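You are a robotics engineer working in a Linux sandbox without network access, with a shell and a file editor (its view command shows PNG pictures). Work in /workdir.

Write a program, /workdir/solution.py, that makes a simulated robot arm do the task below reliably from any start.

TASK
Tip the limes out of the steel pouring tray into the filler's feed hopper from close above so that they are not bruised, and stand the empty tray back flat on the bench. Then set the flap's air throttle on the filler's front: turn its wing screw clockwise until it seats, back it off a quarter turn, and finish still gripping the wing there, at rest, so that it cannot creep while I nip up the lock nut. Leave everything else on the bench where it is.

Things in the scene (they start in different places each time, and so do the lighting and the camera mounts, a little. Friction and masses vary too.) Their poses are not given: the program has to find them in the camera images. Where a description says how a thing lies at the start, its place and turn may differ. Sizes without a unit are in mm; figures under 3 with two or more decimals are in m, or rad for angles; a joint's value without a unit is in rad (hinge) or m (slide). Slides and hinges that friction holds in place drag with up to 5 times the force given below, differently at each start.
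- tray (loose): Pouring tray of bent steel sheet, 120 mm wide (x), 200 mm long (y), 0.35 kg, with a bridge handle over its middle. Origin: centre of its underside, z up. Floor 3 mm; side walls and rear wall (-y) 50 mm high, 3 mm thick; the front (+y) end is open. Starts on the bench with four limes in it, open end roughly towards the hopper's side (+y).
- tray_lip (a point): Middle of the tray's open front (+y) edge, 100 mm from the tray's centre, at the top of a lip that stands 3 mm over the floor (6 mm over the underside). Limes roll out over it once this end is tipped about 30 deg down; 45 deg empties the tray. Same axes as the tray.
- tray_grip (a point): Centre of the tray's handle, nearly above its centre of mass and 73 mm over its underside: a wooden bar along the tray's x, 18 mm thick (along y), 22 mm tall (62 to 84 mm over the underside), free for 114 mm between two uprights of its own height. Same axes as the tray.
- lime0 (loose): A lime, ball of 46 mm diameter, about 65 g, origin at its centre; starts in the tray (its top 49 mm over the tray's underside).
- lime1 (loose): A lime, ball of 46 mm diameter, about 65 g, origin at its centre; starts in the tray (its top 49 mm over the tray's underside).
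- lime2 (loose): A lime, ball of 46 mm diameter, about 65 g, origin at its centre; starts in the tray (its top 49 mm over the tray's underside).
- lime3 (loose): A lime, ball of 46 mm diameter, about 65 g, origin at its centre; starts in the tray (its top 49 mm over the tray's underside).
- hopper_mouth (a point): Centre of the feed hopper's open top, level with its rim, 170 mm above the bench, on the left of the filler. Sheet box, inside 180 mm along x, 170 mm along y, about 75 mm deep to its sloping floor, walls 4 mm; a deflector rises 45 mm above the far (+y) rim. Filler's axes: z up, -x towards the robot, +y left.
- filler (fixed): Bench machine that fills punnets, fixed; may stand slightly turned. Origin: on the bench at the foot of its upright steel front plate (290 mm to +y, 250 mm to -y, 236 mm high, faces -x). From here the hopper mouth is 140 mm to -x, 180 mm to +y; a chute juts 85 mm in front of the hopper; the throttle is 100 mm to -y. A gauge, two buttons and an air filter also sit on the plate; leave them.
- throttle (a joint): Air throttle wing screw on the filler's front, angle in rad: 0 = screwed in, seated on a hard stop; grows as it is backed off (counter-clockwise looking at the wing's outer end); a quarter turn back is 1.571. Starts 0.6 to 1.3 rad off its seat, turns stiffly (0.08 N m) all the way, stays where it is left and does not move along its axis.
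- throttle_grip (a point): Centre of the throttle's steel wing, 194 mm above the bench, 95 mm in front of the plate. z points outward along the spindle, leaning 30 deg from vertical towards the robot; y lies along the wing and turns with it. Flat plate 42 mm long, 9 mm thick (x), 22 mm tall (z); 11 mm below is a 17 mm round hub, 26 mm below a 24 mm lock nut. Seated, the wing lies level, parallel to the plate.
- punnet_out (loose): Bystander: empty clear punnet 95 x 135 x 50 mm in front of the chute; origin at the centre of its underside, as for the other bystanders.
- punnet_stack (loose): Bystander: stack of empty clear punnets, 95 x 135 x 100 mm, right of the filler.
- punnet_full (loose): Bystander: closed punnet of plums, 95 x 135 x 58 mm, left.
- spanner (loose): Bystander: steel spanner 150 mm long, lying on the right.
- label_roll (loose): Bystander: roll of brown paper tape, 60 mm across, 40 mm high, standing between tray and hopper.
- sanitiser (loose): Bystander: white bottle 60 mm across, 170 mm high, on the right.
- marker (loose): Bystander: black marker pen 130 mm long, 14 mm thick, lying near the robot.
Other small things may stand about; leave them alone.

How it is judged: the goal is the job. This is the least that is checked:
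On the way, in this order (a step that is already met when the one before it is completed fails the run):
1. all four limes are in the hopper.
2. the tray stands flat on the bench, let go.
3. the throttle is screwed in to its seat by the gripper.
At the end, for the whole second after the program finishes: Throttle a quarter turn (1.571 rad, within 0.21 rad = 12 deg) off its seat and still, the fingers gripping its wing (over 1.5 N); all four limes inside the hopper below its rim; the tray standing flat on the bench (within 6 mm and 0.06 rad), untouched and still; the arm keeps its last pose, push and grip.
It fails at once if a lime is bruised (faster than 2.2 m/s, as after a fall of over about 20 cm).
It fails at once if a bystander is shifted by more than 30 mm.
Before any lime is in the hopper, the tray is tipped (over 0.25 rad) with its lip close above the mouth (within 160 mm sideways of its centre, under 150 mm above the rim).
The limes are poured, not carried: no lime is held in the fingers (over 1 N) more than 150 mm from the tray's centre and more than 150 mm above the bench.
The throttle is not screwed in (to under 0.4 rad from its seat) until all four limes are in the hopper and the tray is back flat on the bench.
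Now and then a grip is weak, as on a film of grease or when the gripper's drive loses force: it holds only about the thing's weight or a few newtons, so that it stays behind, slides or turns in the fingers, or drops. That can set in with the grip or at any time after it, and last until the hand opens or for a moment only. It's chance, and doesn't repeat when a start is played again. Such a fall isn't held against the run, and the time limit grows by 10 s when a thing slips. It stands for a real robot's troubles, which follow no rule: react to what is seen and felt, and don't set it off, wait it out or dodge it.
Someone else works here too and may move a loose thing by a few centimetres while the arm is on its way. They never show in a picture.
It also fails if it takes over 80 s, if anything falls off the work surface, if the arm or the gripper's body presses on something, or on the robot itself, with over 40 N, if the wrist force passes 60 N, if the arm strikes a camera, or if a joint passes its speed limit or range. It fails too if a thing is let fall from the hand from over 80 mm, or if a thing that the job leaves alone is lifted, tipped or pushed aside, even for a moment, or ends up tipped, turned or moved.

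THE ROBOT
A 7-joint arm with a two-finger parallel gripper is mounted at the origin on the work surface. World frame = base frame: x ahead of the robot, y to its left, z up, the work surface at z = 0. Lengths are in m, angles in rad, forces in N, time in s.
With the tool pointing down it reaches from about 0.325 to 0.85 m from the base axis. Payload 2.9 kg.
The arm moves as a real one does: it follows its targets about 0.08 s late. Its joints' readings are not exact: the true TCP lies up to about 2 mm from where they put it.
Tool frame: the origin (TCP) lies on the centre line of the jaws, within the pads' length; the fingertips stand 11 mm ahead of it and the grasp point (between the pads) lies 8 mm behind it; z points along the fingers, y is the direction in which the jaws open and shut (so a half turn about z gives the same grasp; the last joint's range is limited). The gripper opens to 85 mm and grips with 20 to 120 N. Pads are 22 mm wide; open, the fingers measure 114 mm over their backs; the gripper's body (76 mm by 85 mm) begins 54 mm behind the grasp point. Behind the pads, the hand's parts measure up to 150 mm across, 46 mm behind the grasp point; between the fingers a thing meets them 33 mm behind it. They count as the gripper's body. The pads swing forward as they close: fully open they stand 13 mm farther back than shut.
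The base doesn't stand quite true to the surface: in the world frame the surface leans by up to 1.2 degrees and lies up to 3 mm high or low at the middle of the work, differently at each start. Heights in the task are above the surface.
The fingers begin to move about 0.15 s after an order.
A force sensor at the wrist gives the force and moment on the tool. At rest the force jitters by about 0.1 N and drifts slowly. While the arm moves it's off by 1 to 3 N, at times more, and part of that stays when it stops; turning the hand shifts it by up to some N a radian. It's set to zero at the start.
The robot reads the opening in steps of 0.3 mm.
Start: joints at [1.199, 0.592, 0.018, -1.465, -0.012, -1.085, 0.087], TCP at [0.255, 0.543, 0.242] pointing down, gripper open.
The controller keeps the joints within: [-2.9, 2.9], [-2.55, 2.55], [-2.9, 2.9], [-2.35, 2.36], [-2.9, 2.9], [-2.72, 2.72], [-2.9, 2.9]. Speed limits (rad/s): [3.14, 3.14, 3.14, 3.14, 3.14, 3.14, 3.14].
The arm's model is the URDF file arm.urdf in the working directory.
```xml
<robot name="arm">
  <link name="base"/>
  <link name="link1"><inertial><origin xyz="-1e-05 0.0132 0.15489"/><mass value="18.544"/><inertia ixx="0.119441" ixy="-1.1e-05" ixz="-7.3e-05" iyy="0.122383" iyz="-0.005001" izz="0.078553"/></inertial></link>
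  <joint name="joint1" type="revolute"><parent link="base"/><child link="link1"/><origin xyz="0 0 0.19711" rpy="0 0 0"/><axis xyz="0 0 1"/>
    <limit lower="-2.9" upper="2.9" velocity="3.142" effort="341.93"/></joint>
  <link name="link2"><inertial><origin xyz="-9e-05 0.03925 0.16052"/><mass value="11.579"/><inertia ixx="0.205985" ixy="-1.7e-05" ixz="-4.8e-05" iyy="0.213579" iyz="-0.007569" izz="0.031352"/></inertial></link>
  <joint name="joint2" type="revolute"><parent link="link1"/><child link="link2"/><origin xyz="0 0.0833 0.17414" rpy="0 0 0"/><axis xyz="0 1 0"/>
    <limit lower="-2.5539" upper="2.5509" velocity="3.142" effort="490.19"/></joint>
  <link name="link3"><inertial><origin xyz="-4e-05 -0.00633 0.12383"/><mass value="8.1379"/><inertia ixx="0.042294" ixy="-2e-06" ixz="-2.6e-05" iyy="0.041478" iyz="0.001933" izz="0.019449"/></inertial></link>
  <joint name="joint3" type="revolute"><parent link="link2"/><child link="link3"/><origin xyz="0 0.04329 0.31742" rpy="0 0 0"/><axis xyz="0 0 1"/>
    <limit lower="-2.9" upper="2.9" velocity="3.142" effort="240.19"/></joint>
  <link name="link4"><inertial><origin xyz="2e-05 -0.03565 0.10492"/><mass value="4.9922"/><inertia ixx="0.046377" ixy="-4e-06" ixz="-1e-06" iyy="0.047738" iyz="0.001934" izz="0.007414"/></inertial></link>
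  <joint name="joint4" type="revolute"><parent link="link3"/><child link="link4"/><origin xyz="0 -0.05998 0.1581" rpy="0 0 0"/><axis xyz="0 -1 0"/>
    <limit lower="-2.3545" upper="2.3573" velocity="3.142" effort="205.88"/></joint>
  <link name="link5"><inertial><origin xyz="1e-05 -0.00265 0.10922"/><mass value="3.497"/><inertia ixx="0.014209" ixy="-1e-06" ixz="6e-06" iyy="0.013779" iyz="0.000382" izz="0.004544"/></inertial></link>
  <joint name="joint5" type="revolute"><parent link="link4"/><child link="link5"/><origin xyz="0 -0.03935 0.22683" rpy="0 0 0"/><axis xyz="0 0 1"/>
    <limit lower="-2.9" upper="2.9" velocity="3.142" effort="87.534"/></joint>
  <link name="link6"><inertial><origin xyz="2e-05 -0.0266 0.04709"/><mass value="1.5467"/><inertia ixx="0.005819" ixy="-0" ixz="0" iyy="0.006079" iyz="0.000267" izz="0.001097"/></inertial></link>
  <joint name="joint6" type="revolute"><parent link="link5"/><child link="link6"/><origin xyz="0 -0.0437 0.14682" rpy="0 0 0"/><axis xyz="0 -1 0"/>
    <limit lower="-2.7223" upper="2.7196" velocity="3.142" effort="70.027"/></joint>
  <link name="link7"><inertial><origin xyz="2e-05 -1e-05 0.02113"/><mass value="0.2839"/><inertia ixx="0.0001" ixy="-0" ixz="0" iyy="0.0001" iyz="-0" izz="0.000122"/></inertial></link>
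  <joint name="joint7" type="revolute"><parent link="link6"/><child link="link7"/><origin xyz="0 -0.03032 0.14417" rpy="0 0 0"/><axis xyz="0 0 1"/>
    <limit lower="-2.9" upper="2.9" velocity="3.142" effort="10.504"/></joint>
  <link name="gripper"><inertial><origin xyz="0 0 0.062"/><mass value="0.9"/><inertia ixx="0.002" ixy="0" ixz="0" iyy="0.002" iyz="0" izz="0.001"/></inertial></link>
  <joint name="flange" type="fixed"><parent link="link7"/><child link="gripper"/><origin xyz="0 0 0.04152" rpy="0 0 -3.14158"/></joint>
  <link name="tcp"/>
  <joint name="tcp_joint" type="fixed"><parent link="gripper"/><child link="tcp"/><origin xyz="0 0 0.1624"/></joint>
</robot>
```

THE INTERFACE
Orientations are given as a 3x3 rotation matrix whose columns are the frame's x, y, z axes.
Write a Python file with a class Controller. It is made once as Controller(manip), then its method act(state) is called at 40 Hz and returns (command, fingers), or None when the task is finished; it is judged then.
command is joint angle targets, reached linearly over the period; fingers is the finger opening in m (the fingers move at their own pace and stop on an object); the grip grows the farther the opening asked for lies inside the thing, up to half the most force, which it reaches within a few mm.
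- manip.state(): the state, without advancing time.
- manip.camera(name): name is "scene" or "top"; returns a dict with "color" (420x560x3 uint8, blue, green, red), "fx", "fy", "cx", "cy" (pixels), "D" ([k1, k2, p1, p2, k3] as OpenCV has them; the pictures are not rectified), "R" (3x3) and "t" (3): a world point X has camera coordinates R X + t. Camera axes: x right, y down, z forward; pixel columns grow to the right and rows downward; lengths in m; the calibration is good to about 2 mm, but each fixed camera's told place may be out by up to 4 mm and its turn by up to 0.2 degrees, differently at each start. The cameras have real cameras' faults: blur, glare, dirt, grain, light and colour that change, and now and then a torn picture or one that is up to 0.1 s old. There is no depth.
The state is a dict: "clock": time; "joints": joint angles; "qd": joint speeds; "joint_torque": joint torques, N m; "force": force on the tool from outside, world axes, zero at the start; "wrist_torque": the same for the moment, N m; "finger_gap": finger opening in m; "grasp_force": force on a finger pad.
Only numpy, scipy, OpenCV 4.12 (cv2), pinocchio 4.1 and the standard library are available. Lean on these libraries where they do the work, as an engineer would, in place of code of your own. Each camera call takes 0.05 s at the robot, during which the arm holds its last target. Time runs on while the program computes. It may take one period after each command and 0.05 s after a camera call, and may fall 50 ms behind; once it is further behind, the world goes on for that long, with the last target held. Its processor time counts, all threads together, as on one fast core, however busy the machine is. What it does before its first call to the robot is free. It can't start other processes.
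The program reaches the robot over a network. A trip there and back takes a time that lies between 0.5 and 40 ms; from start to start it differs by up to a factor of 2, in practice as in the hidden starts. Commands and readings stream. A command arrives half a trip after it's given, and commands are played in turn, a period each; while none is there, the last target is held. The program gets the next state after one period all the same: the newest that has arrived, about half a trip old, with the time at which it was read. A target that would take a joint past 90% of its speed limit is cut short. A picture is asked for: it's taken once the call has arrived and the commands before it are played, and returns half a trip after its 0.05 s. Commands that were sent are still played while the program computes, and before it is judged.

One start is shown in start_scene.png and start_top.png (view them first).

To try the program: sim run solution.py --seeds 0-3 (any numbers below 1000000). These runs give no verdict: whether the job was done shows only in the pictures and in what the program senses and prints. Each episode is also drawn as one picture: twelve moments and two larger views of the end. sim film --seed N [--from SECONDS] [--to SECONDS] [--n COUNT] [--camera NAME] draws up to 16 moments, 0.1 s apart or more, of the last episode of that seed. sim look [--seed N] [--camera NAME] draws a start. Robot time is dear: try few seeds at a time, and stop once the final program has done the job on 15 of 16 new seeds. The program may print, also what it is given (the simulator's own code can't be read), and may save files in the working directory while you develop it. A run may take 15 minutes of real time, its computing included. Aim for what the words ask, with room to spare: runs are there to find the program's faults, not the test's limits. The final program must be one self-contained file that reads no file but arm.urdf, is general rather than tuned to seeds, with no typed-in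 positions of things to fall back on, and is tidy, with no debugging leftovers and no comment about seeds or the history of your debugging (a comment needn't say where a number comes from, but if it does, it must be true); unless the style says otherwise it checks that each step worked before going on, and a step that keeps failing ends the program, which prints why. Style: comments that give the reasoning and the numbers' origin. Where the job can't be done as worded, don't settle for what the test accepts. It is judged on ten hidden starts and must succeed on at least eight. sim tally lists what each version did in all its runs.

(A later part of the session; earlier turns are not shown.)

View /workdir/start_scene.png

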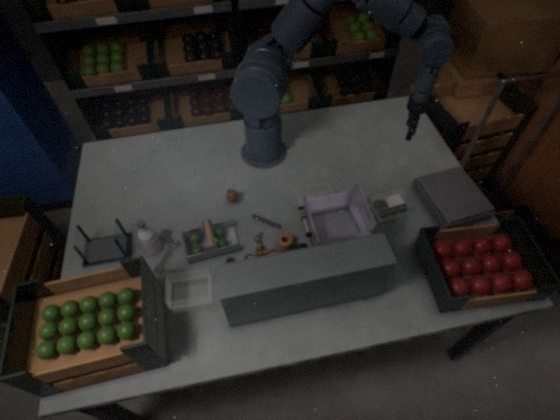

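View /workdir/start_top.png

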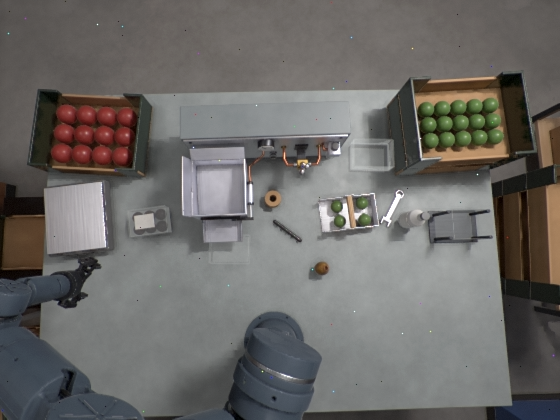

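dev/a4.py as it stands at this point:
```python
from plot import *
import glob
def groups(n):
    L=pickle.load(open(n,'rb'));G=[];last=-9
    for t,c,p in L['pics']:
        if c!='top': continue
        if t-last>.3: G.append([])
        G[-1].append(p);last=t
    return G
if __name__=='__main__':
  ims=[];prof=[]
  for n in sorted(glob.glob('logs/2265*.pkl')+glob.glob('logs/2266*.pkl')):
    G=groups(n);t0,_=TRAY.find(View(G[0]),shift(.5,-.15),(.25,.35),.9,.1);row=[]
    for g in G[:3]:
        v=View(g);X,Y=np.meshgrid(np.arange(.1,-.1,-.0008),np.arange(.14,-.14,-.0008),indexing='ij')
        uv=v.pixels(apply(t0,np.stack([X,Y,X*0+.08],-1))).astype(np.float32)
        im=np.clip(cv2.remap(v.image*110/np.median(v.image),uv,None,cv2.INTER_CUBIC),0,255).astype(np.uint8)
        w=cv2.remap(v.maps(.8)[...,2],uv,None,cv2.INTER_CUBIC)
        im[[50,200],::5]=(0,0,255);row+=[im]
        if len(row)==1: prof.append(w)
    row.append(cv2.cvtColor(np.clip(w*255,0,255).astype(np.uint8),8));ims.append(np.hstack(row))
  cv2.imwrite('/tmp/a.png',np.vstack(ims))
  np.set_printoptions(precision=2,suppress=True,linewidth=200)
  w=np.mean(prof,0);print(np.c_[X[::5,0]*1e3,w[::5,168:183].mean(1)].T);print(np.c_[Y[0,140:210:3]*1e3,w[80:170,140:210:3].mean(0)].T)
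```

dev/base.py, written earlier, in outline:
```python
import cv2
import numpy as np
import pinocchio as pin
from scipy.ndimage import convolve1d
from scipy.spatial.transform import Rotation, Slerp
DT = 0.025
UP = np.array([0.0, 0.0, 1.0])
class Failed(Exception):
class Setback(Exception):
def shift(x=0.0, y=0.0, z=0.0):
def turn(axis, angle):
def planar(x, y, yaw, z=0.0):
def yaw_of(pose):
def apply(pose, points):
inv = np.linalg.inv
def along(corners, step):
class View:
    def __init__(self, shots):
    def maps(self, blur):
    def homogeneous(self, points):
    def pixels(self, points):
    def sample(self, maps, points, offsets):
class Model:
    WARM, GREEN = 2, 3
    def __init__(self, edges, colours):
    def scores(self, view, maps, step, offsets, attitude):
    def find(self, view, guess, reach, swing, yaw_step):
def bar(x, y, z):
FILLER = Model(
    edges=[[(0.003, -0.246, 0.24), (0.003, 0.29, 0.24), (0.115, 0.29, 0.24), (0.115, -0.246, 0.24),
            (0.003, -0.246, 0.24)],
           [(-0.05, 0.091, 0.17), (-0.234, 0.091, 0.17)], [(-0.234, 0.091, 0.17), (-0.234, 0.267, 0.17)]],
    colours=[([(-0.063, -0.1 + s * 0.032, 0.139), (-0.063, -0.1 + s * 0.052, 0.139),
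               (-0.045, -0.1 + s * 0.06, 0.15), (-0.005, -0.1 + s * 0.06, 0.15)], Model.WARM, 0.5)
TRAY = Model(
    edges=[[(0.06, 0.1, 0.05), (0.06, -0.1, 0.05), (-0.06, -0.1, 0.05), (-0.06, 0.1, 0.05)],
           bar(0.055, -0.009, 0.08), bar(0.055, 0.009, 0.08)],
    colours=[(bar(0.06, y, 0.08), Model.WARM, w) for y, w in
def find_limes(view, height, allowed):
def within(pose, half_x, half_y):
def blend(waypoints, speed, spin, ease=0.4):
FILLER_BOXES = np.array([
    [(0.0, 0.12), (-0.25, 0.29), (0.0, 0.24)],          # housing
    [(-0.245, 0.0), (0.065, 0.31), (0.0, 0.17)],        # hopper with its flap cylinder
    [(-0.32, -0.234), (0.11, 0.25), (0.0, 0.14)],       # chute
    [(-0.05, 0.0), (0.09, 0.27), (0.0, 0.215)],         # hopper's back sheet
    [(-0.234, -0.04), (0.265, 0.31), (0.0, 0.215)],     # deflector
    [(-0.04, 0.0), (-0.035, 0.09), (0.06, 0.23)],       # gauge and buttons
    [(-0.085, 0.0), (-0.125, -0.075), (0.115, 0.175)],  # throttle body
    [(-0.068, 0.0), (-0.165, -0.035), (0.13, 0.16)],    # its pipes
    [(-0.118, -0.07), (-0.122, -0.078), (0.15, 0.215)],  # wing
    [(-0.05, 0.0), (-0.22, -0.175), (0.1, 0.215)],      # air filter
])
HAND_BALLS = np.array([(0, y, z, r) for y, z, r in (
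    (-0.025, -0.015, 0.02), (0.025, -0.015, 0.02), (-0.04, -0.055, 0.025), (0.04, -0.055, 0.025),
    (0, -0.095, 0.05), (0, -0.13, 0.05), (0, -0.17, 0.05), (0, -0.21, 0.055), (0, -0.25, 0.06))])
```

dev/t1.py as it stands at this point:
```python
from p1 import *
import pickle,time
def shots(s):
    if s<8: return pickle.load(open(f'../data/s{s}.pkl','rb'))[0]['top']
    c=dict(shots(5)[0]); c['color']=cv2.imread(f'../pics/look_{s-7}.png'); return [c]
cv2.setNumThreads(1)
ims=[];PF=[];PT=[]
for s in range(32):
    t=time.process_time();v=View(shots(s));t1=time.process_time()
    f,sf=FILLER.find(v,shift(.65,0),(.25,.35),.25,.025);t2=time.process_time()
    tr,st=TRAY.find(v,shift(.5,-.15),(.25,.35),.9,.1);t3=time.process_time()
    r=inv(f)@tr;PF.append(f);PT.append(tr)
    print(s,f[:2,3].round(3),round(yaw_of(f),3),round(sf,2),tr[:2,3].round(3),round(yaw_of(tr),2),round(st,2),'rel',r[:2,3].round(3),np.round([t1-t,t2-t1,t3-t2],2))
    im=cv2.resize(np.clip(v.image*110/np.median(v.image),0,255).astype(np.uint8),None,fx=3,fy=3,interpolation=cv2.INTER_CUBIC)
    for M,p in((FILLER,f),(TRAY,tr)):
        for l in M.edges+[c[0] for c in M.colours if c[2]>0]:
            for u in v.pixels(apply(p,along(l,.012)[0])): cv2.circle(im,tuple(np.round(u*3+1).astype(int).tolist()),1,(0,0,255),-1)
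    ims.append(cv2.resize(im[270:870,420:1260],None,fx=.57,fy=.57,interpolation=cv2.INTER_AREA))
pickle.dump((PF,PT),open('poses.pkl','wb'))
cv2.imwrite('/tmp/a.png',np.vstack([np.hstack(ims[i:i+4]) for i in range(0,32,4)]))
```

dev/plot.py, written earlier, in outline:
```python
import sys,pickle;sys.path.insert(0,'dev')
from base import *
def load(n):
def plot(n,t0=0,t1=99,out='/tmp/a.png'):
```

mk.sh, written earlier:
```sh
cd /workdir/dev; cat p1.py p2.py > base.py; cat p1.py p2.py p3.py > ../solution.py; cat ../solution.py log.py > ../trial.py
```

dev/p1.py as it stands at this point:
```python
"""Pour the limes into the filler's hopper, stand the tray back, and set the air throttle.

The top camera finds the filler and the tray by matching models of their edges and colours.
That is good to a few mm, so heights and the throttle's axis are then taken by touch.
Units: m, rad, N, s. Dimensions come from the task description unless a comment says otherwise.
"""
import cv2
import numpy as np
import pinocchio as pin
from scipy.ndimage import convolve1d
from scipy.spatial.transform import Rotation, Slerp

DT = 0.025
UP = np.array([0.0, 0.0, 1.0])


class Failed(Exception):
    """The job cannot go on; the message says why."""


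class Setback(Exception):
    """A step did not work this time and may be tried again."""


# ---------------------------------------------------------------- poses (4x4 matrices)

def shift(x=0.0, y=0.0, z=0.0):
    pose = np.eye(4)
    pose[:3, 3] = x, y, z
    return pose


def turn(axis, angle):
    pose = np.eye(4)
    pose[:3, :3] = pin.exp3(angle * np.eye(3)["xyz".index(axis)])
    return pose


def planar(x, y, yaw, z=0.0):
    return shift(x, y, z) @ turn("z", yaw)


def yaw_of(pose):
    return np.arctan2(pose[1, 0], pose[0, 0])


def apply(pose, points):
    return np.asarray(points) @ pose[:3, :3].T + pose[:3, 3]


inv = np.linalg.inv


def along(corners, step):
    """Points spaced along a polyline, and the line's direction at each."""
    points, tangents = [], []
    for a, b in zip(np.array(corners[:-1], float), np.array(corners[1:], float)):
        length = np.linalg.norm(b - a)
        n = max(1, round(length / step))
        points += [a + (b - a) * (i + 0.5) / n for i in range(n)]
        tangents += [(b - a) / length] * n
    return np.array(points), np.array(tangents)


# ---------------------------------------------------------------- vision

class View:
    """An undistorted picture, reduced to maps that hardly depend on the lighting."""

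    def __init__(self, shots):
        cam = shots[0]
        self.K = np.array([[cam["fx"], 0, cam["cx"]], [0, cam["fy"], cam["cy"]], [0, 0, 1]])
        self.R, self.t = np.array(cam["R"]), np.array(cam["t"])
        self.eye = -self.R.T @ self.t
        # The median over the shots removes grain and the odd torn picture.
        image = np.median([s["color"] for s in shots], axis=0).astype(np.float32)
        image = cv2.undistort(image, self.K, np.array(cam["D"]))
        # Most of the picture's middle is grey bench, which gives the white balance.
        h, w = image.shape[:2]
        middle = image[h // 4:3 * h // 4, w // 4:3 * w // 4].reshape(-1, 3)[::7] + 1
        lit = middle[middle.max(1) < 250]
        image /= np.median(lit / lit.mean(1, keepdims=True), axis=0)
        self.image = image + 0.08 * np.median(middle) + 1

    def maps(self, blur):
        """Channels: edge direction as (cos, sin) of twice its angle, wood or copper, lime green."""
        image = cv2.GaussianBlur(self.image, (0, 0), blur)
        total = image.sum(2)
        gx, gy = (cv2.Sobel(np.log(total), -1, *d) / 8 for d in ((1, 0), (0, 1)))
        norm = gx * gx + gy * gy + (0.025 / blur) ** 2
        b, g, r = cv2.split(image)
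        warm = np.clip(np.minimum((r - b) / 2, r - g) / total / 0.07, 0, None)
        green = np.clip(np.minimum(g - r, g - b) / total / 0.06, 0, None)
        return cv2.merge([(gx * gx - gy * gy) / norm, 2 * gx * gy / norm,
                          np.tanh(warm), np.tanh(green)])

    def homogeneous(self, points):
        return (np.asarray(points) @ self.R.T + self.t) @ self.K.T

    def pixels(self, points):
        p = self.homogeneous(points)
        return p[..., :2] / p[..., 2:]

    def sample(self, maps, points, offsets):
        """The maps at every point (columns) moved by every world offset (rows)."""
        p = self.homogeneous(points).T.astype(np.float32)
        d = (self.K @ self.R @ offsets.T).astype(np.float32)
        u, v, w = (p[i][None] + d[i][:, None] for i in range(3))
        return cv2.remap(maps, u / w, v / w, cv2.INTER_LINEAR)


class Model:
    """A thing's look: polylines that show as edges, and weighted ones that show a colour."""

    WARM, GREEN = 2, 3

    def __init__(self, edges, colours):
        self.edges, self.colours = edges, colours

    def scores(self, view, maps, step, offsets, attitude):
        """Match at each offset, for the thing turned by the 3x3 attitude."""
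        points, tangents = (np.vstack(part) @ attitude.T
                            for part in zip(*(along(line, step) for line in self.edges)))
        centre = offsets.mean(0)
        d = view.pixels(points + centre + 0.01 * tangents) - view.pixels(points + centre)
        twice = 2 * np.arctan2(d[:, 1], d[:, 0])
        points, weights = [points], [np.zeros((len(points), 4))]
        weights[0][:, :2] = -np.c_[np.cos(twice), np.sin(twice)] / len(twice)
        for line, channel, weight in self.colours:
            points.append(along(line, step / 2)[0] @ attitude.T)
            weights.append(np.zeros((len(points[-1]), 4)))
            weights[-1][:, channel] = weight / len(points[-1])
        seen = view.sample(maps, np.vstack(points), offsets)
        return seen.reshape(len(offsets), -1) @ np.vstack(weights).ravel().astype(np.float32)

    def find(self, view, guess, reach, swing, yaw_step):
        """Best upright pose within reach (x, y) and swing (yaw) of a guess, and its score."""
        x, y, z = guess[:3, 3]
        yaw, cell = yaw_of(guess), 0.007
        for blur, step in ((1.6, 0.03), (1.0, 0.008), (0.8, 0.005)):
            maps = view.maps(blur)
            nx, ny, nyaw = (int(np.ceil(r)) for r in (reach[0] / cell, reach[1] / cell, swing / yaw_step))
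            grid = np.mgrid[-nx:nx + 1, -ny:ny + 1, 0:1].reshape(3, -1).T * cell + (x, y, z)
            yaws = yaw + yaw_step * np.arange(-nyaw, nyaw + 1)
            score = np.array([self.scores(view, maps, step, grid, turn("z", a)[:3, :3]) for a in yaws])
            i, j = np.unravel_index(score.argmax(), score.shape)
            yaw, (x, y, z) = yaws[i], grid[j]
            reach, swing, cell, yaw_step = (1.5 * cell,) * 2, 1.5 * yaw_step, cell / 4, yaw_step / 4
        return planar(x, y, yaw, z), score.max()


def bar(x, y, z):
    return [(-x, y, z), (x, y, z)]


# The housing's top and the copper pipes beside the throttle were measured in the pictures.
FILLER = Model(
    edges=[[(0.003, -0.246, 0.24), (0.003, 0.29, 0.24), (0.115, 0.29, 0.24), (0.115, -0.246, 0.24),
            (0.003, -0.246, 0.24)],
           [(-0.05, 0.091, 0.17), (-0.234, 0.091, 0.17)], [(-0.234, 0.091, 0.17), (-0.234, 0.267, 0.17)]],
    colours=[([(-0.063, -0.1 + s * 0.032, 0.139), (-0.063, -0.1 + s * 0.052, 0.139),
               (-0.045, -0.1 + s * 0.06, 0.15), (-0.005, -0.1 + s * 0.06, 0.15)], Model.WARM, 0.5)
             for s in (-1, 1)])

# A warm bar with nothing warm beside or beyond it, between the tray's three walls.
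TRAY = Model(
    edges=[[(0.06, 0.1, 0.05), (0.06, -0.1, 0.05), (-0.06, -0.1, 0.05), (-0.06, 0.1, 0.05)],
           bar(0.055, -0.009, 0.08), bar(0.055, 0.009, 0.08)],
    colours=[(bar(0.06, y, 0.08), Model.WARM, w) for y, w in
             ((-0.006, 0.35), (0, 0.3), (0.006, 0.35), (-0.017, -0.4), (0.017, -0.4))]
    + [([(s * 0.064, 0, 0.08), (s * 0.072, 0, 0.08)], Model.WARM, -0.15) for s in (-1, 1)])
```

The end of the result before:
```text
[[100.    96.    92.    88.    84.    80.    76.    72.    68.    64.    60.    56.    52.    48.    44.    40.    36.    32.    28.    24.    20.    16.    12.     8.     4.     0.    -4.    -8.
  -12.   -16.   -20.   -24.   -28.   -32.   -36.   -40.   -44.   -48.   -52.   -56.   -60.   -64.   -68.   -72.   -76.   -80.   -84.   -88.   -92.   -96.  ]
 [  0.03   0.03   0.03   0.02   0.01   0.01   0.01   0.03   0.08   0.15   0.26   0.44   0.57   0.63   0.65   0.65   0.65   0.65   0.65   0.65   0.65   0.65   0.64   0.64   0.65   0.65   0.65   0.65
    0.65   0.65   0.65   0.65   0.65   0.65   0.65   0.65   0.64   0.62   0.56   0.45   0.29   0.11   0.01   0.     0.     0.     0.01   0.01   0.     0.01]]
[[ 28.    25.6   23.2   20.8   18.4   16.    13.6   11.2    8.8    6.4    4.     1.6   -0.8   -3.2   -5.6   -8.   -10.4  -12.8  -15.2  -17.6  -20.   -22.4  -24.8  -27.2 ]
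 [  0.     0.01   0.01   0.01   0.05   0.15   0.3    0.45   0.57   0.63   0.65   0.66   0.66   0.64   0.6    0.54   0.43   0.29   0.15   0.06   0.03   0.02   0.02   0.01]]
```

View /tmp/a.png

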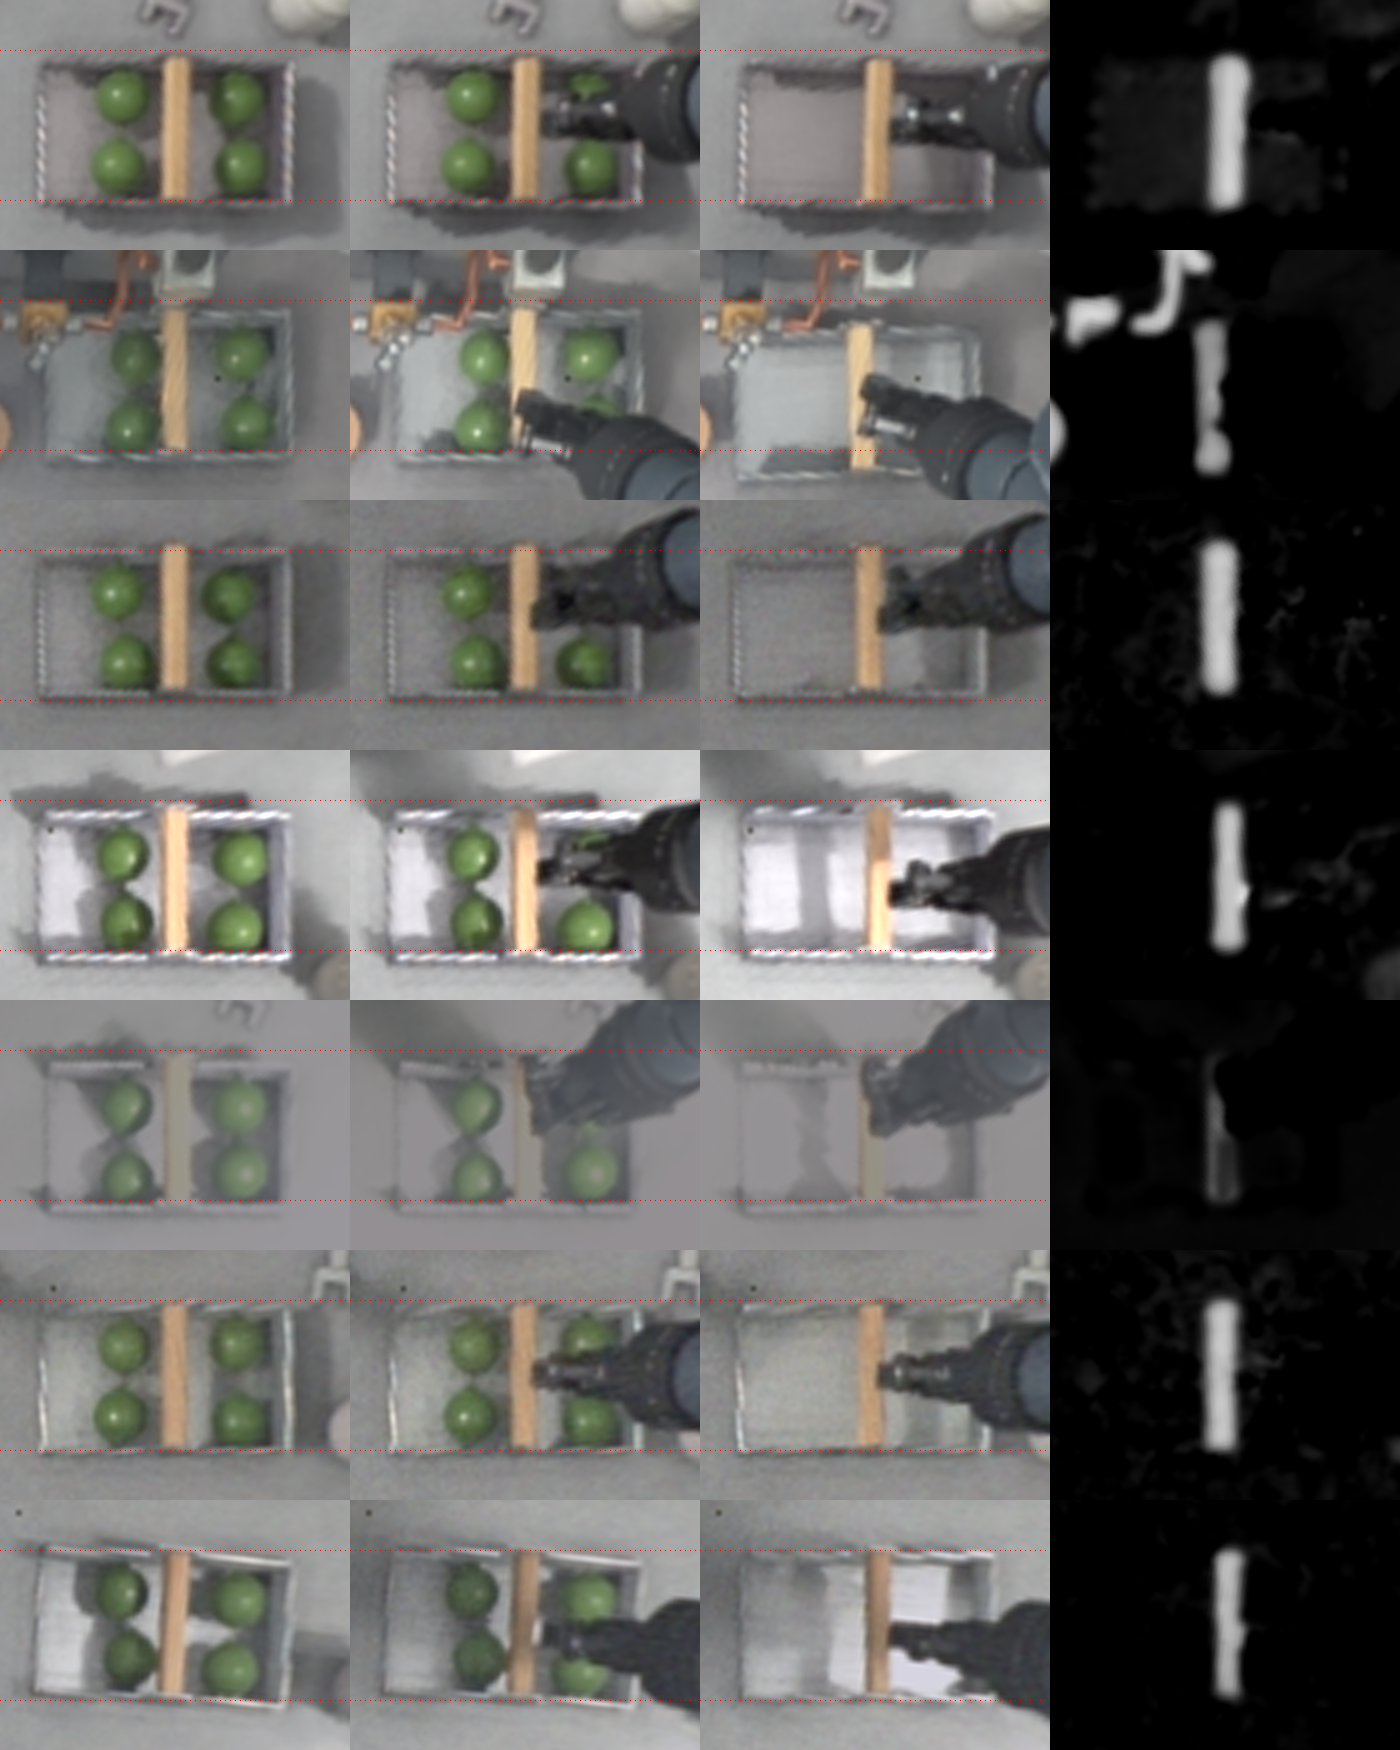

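```bash
cd /workdir/dev; python3 - <<'E'
s=open('p1.py').read()
a=s.index("        gx, gy = (cv2.Sobel");b=s.index("    def homogeneous")
s=s[:a]+'''        gx, gy = (cv2.Sobel(np.log(total), -1, *d) / 8 for d in ((1, 0), (0, 1)))
        # Smoothing the products lets a thin bright rim count as one edge along its middle.
        xx, yy, xy = (cv2.GaussianBlur(p, (0, 0), 0.8) for p in (gx * gx, gy * gy, gx * gy))
        norm = xx + yy + (0.025 / blur) ** 2
        b, g, r = cv2.split(image)
        # Overexposed wood turns yellow, so `warm` reaches a little past red = green.
        warm = np.clip(np.minimum((r - b) / 2, r - g + 0.3 * (r - b)) / total / 0.07, 0, None)
        green = np.clip(np.minimum(g - r, g - b) / total / 0.06, 0, None)
        return cv2.merge([(xx - yy) / norm, 2 * xy / norm, np.tanh(warm), np.tanh(green)])

'''+s[b:]
a=s.index("TRAY = Model(")
s=s[:a]+'''TRAY = Model(
    edges=[[(0.0585, 0.1, 0.05), (0.0585, -0.0985, 0.05), (-0.0585, -0.0985, 0.05), (-0.0585, 0.1, 0.05)],
           bar(0.055, 0.1, 0.005), bar(0.055, -0.009, 0.08), bar(0.055, 0.009, 0.08)],
    colours=[(bar(0.055, y, 0.08), Model.WARM, weight) for y, weight in
             ((-0.007, 0.35), (0, 0.1), (0.007, 0.35), (-0.016, -0.4), (0.016, -0.4))]
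    + [([(s * x, -0.003, 0.08), (s * x, 0.003, 0.08)], Model.WARM, weight)
       for s in (-1, 1) for x, weight in ((0.046, 0.1), (0.052, 0.15), (0.063, -0.15), (0.069, -0.1))])
'''
open('p1.py','w').write(s)
E
sh mk.sh; cd ..; cat > dev/a5.py <<'E'
from a4 import *
np.set_printoptions(precision=1,suppress=True,linewidth=200)
for n in sorted(glob.glob('logs/*.pkl')):
    G=groups(n);v=View(G[0]);t0,s=TRAY.find(v,shift(.5,-.15),(.25,.35),.9,.1);f,sf=FILLER.find(v,shift(.65,0),(.25,.35),.25,.025)
    o=[f[:2,3]*1e3,'%.3f %.2f'%(yaw_of(f),sf),t0[:2,3]*1e3,'%.3f %.2f'%(yaw_of(t0),s),'false %.2f'%TRAY.find(v,shift(.5,.25),(.25,.2),.9,.1)[1]]
    for g in G[1:3]:
        t,s=TRAY.find(View(g),t0,(.07,.07),.4,.1);r=inv(t0)@t;o+=['|',r[:2,3]*1e3,'%.3f %.2f'%(yaw_of(r),s)]
    print(n[5:],*o)
E
python3 dev/a5.py; cd dev; sed -i 's/from p1/from base/' t1.py; python3 t1.py | cut -c1-75
```

```text
226168_8674.pkl [618.5  38.1] 0.012 1.38 [ 416.9 -291.3] -0.381 1.28 false 0.35 | [3.  0.7] -0.013 0.72 | [20.  9.] -0.069 0.26
226168_8676.pkl [703.4 109.8] -0.025 1.49 [ 450.1 -191.6] 0.125 1.36 false 0.51 | [-0.4  0.1] -0.000 1.20 | [-0.1 -0.4] -0.013 1.01
226535_11595.pkl [714.3  79.2] 0.011 1.56 [ 352.6 -298.7] -0.275 1.32 false 0.38 | [-0.7 -0.7] -0.012 1.22 | [-2.7 -1.7] -0.013 1.25
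226535_11596.pkl [589.2  92.8] 0.114 1.39 [ 520.1 -124.6] 0.150 1.27 false 0.28 | [4.7 1.9] -0.019 0.85 | [-13.   10.8] 0.006 0.99
226535_11598.pkl [722.6 -24.1] 0.022 1.63 [ 358.2 -297.4] -0.481 1.28 false 0.40 | [1.2 0.6] 0.019 1.15 | [1.5 3.7] 0.025 1.13
226611_15007.pkl [653.9  51.2] 0.073 1.42 [ 475.1 -266.8] -0.169 1.42 false 0.48 | [-0.4 -0.5] -0.000 1.23 | [ 2.3 -3.2] -0.006 1.18
226616_15411.pkl [554.2 142.2] -0.108 1.21 [ 380.6 -266.4] -0.656 0.71 false 0.32 | [-0.6  5.1] 0.038 0.49 | [2.3 8.4] 0.038 0.45
226619_15678.pkl [583.5  86.6] 0.050 1.41 [ 440.9 -246.7] -0.113 1.26 false 0.58 | [-0.4 -0. ] -0.000 1.12 | [1.5 1.9] -0.019 1.02
226675_18194.pkl [554.2 123.4] -0.022 1.35 [ 456.3 -283.4] 0.025 1.36 false 0.57 | [ 0.9 -0. ] -0.006 1.21 | [ 0.4 -2.6] 0.056 1.14
0 [ 0.65  -0.026] -0.114 1.36 [ 0.505 -0.239] 0.31 1.37 rel [-0.12  -0.228]
1 [0.589 0.093] 0.114 1.38 [ 0.52  -0.125] 0.14 1.27 rel [-0.093 -0.209] [0
2 [ 0.723 -0.024] 0.022 1.63 [ 0.358 -0.297] -0.48 1.27 rel [-0.37  -0.265]
3 [0.714 0.079] 0.011 1.57 [ 0.353 -0.299] -0.28 1.31 rel [-0.366 -0.374] [
4 [0.639 0.118] -0.034 1.56 [ 0.514 -0.13 ] -0.21 1.45 rel [-0.116 -0.252] 
5 [0.618 0.038] 0.012 1.38 [ 0.417 -0.291] -0.38 1.28 rel [-0.206 -0.327] [
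6 [0.703 0.11 ] -0.025 1.49 [ 0.45  -0.192] 0.12 1.36 rel [-0.246 -0.308] [
7 [0.697 0.134] -0.069 1.49 [ 0.507 -0.203] 0.5 1.38 rel [-0.166 -0.349] [0
8 [0.647 0.05 ] 0.031 1.4 [ 0.456 -0.256] -0.21 1.41 rel [-0.201 -0.301] [0
9 [0.63 0.12] 0.092 1.19 [ 0.472 -0.146] 0.41 1.0 rel [-0.182 -0.251] [0.02
10 [0.591 0.107] 0.05 1.48 [ 0.528 -0.248] -0.01 1.4 rel [-0.081 -0.351] [0
11 [0.547 0.119] -0.117 1.17 [ 0.373 -0.283] -0.68 0.8 rel [-0.126 -0.42 ] 
12 [0.658 0.023] 0.053 1.27 [ 0.47  -0.185] 0.48 1.41 rel [-0.199 -0.197] [
13 [0.576 0.077] 0.062 1.35 [ 0.436 -0.255] -0.12 1.27 rel [-0.161 -0.323] 
14 [0.72  0.059] 0.036 1.14 [ 0.549 -0.296] 0.27 1.39 rel [-0.184 -0.348] [
15 [ 0.668 -0.021] 0.033 1.17 [ 0.537 -0.268] 0.07 1.26 rel [-0.139 -0.242]
16 [0.531 0.105] -0.012 1.22 [ 0.439 -0.3  ] 0.04 1.35 rel [-0.088 -0.406] 
17 [0.616 0.021] -0.059 1.52 [ 0.354 -0.345] -0.38 1.26 rel [-0.24  -0.381]
18 [ 0.706 -0.019] 0.08 1.33 [ 0.51 -0.21] -0.14 1.08 rel [-0.211 -0.174] [
19 [0.674 0.119] -0.103 1.32 [ 0.423 -0.327] -0.09 1.29 rel [-0.204 -0.469]
20 [0.601 0.108] -0.048 1.46 [ 0.471 -0.203] 0.11 1.43 rel [-0.115 -0.317] 
21 [0.626 0.087] -0.012 1.5 [ 0.526 -0.238] 0.22 1.32 rel [-0.096 -0.326] [
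22 [0.683 0.08 ] 0.041 1.56 [ 0.457 -0.189] 0.19 1.39 rel [-0.237 -0.26 ] [
23 [0.715 0.021] -0.022 1.38 [ 0.545 -0.253] 0.33 1.3 rel [-0.165 -0.277] [
24 [0.685 0.006] -0.025 1.45 [ 0.496 -0.271] -0.11 1.25 rel [-0.182 -0.282]
25 [0.637 0.113] -0.014 1.11 [ 0.499 -0.177] -0.22 1.34 rel [-0.135 -0.292]
26 [0.635 0.101] 0.028 1.4 [ 0.453 -0.276] -0.33 1.5 rel [-0.192 -0.372] [0
27 [0.69  0.102] -0.072 1.42 [ 0.558 -0.314] -0.61 1.51 rel [-0.102 -0.425]
28 [0.686 0.049] 0.073 1.09 [ 0.467 -0.169] 0.01 1.38 rel [-0.235 -0.202] [
29 [0.657 0.061] -0.034 1.37 [ 0.538 -0.204] 0.14 1.35 rel [-0.11  -0.269] 
30 [0.652 0.039] 0.042 1.42 [ 0.476 -0.242] -0.33 1.4 rel [-0.187 -0.273] [
31 [0.67  0.035] -0.055 1.39 [ 0.398 -0.224] 0.01 1.35 rel [-0.257 -0.273]
```

```bash
cd /workdir; cat > dev/a6.py <<'E'
from plot import *
import glob
np.set_printoptions(precision=3,suppress=True,linewidth=220)
for n in sorted(glob.glob('logs/2265*.pkl')+glob.glob('logs/2266*.pkl'))[:5]:
    L,D=load(n);ts=[t for t,s in L['say'] if str(s).startswith('seat')][0];i=np.searchsorted(D['clock'],ts)
    z=-D['A'][i,:3,2];ang=np.array([pin.log3(A[:3,:3]@D['A'][i,:3,:3].T)@z for A in D['A']]);M=D['wrist_torque']@z
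    sl=np.r_[i-12:i+30:2];print(n);print(ang[sl]);print(M[sl]);sl=np.r_[-70:0:5];print(ang[sl]);print(M[sl]);print(np.linalg.norm(D['force'][sl],axis=1).round(1), abs(D['qd'][-5:]).max(0))
E
python3 dev/a6.py
```

```text
logs/226535_11595.pkl
[ 0.045  0.037  0.029  0.022  0.015  0.007  0.    -0.006 -0.009 -0.01  -0.01  -0.01   0.001  0.019  0.038  0.057  0.082  0.105  0.129  0.153  0.177]
[ 0.354  0.327  0.313  0.392  0.54   0.661  0.787  0.898  0.93   0.954  0.954  0.956  0.73   0.386  0.019 -0.381 -0.381 -0.382 -0.393 -0.395 -0.391]
[1.358 1.421 1.484 1.541 1.56  1.565 1.565 1.565 1.565 1.565 1.564 1.563 1.563 1.563]
[-0.388 -0.375 -0.378 -0.372 -0.35  -0.315 -0.299 -0.305 -0.306 -0.295 -0.254 -0.222 -0.231 -0.225]
[ 5.6  5.3  5.2  4.6  6.1 26.4 28.  27.5 27.5 27.8 26.6 26.3 26.1 26. ] [0.001 0.003 0.003 0.001 0.004 0.004 0.003]
logs/226535_11596.pkl
[ 0.041  0.034  0.026  0.018  0.012  0.006  0.    -0.005 -0.007 -0.008 -0.008 -0.008  0.003  0.02   0.043  0.068  0.092  0.117  0.142  0.167  0.191]
[ 0.113  0.119  0.11   0.109  0.219  0.383  0.54   0.642  0.683  0.707  0.707  0.71   0.397 -0.087 -0.101 -0.12  -0.139 -0.136 -0.152 -0.169 -0.188]
[1.396 1.459 1.521 1.575 1.584 1.583 1.582 1.581 1.581 1.58  1.578 1.578 1.578 1.578]
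[-0.271 -0.264 -0.257 -0.25  -0.217 -0.188 -0.135 -0.109 -0.098 -0.016  0.07   0.065  0.06   0.065]
[13.8 13.4 11.5 12.3 10.4  9.   8.2  7.2  6.2  9.5 30.  29.3 29.1 29. ] [0.005 0.004 0.004 0.003 0.005 0.005 0.003]
logs/226535_11598.pkl
[ 0.041  0.034  0.026  0.019  0.011  0.005 -0.    -0.005 -0.007 -0.008 -0.009 -0.01  -0.     0.015  0.037  0.061  0.086  0.11   0.135  0.16   0.185]
[ 0.241  0.241  0.234  0.234  0.246  0.455  0.684  0.855  0.93   0.966  1.009  1.018  0.576 -0.05  -0.246 -0.249 -0.244 -0.254 -0.245 -0.258 -0.258]
[1.37  1.432 1.494 1.548 1.56  1.566 1.566 1.566 1.566 1.566 1.566 1.565 1.565 1.565]
[-0.274 -0.272 -0.268 -0.26  -0.229 -0.204 -0.19  -0.189 -0.194 -0.198 -0.182 -0.16  -0.159 -0.156]
[ 9.5  5.9  4.8  4.1  3.7 10.6 10.3 10.4 10.1 10.3 10.4 10.4 10.4 10.3] [0.001 0.002 0.003 0.001 0.005 0.002 0.006]
logs/226611_15007.pkl
[ 0.042  0.034  0.027  0.019  0.013  0.007  0.    -0.006 -0.01  -0.011 -0.012 -0.012 -0.003  0.015  0.035  0.058  0.083  0.108  0.132  0.157  0.182]
[ 0.266  0.274  0.278  0.271  0.412  0.551  0.664  0.776  0.83   0.867  0.864  0.878  0.672  0.311 -0.139 -0.24  -0.234 -0.239 -0.24  -0.248 -0.251]
[1.39  1.452 1.515 1.574 1.586 1.583 1.583 1.582 1.581 1.58  1.579 1.579 1.579 1.579]
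[-0.286 -0.283 -0.293 -0.276 -0.231 -0.057 -0.07   0.008  0.075  0.121  0.142  0.167  0.17   0.165]
[ 8.1  7.6  7.   7.   8.5 18.1 18.1 18.  18.  17.8 17.6 17.7 17.6 17.7] [0.004 0.006 0.005 0.002 0.003 0.004 0.003]
logs/226616_15411.pkl
[ 0.041  0.033  0.025  0.018  0.011  0.005 -0.    -0.005 -0.009 -0.011 -0.011 -0.011 -0.003  0.012  0.031  0.056  0.081  0.106  0.131  0.156  0.181]
[ 0.302  0.303  0.301  0.31   0.357  0.561  0.762  0.932  1.029  1.061  1.084  1.07   0.74   0.134 -0.27  -0.275 -0.285 -0.288 -0.299 -0.299 -0.309]
[1.389 1.452 1.515 1.574 1.586 1.586 1.586 1.584 1.582 1.581 1.58  1.579 1.579 1.579]
[-0.349 -0.348 -0.345 -0.326 -0.304 -0.283 -0.281 -0.189 -0.109 -0.055 -0.019  0.008  0.004  0.01 ]
[11.3 11.3 11.6 11.6 12.7 13.4 13.2 13.  12.9 12.7 13.  12.8 12.8 12.9] [0.002 0.004 0.002 0.004 0.003 0.002 0.002]
```

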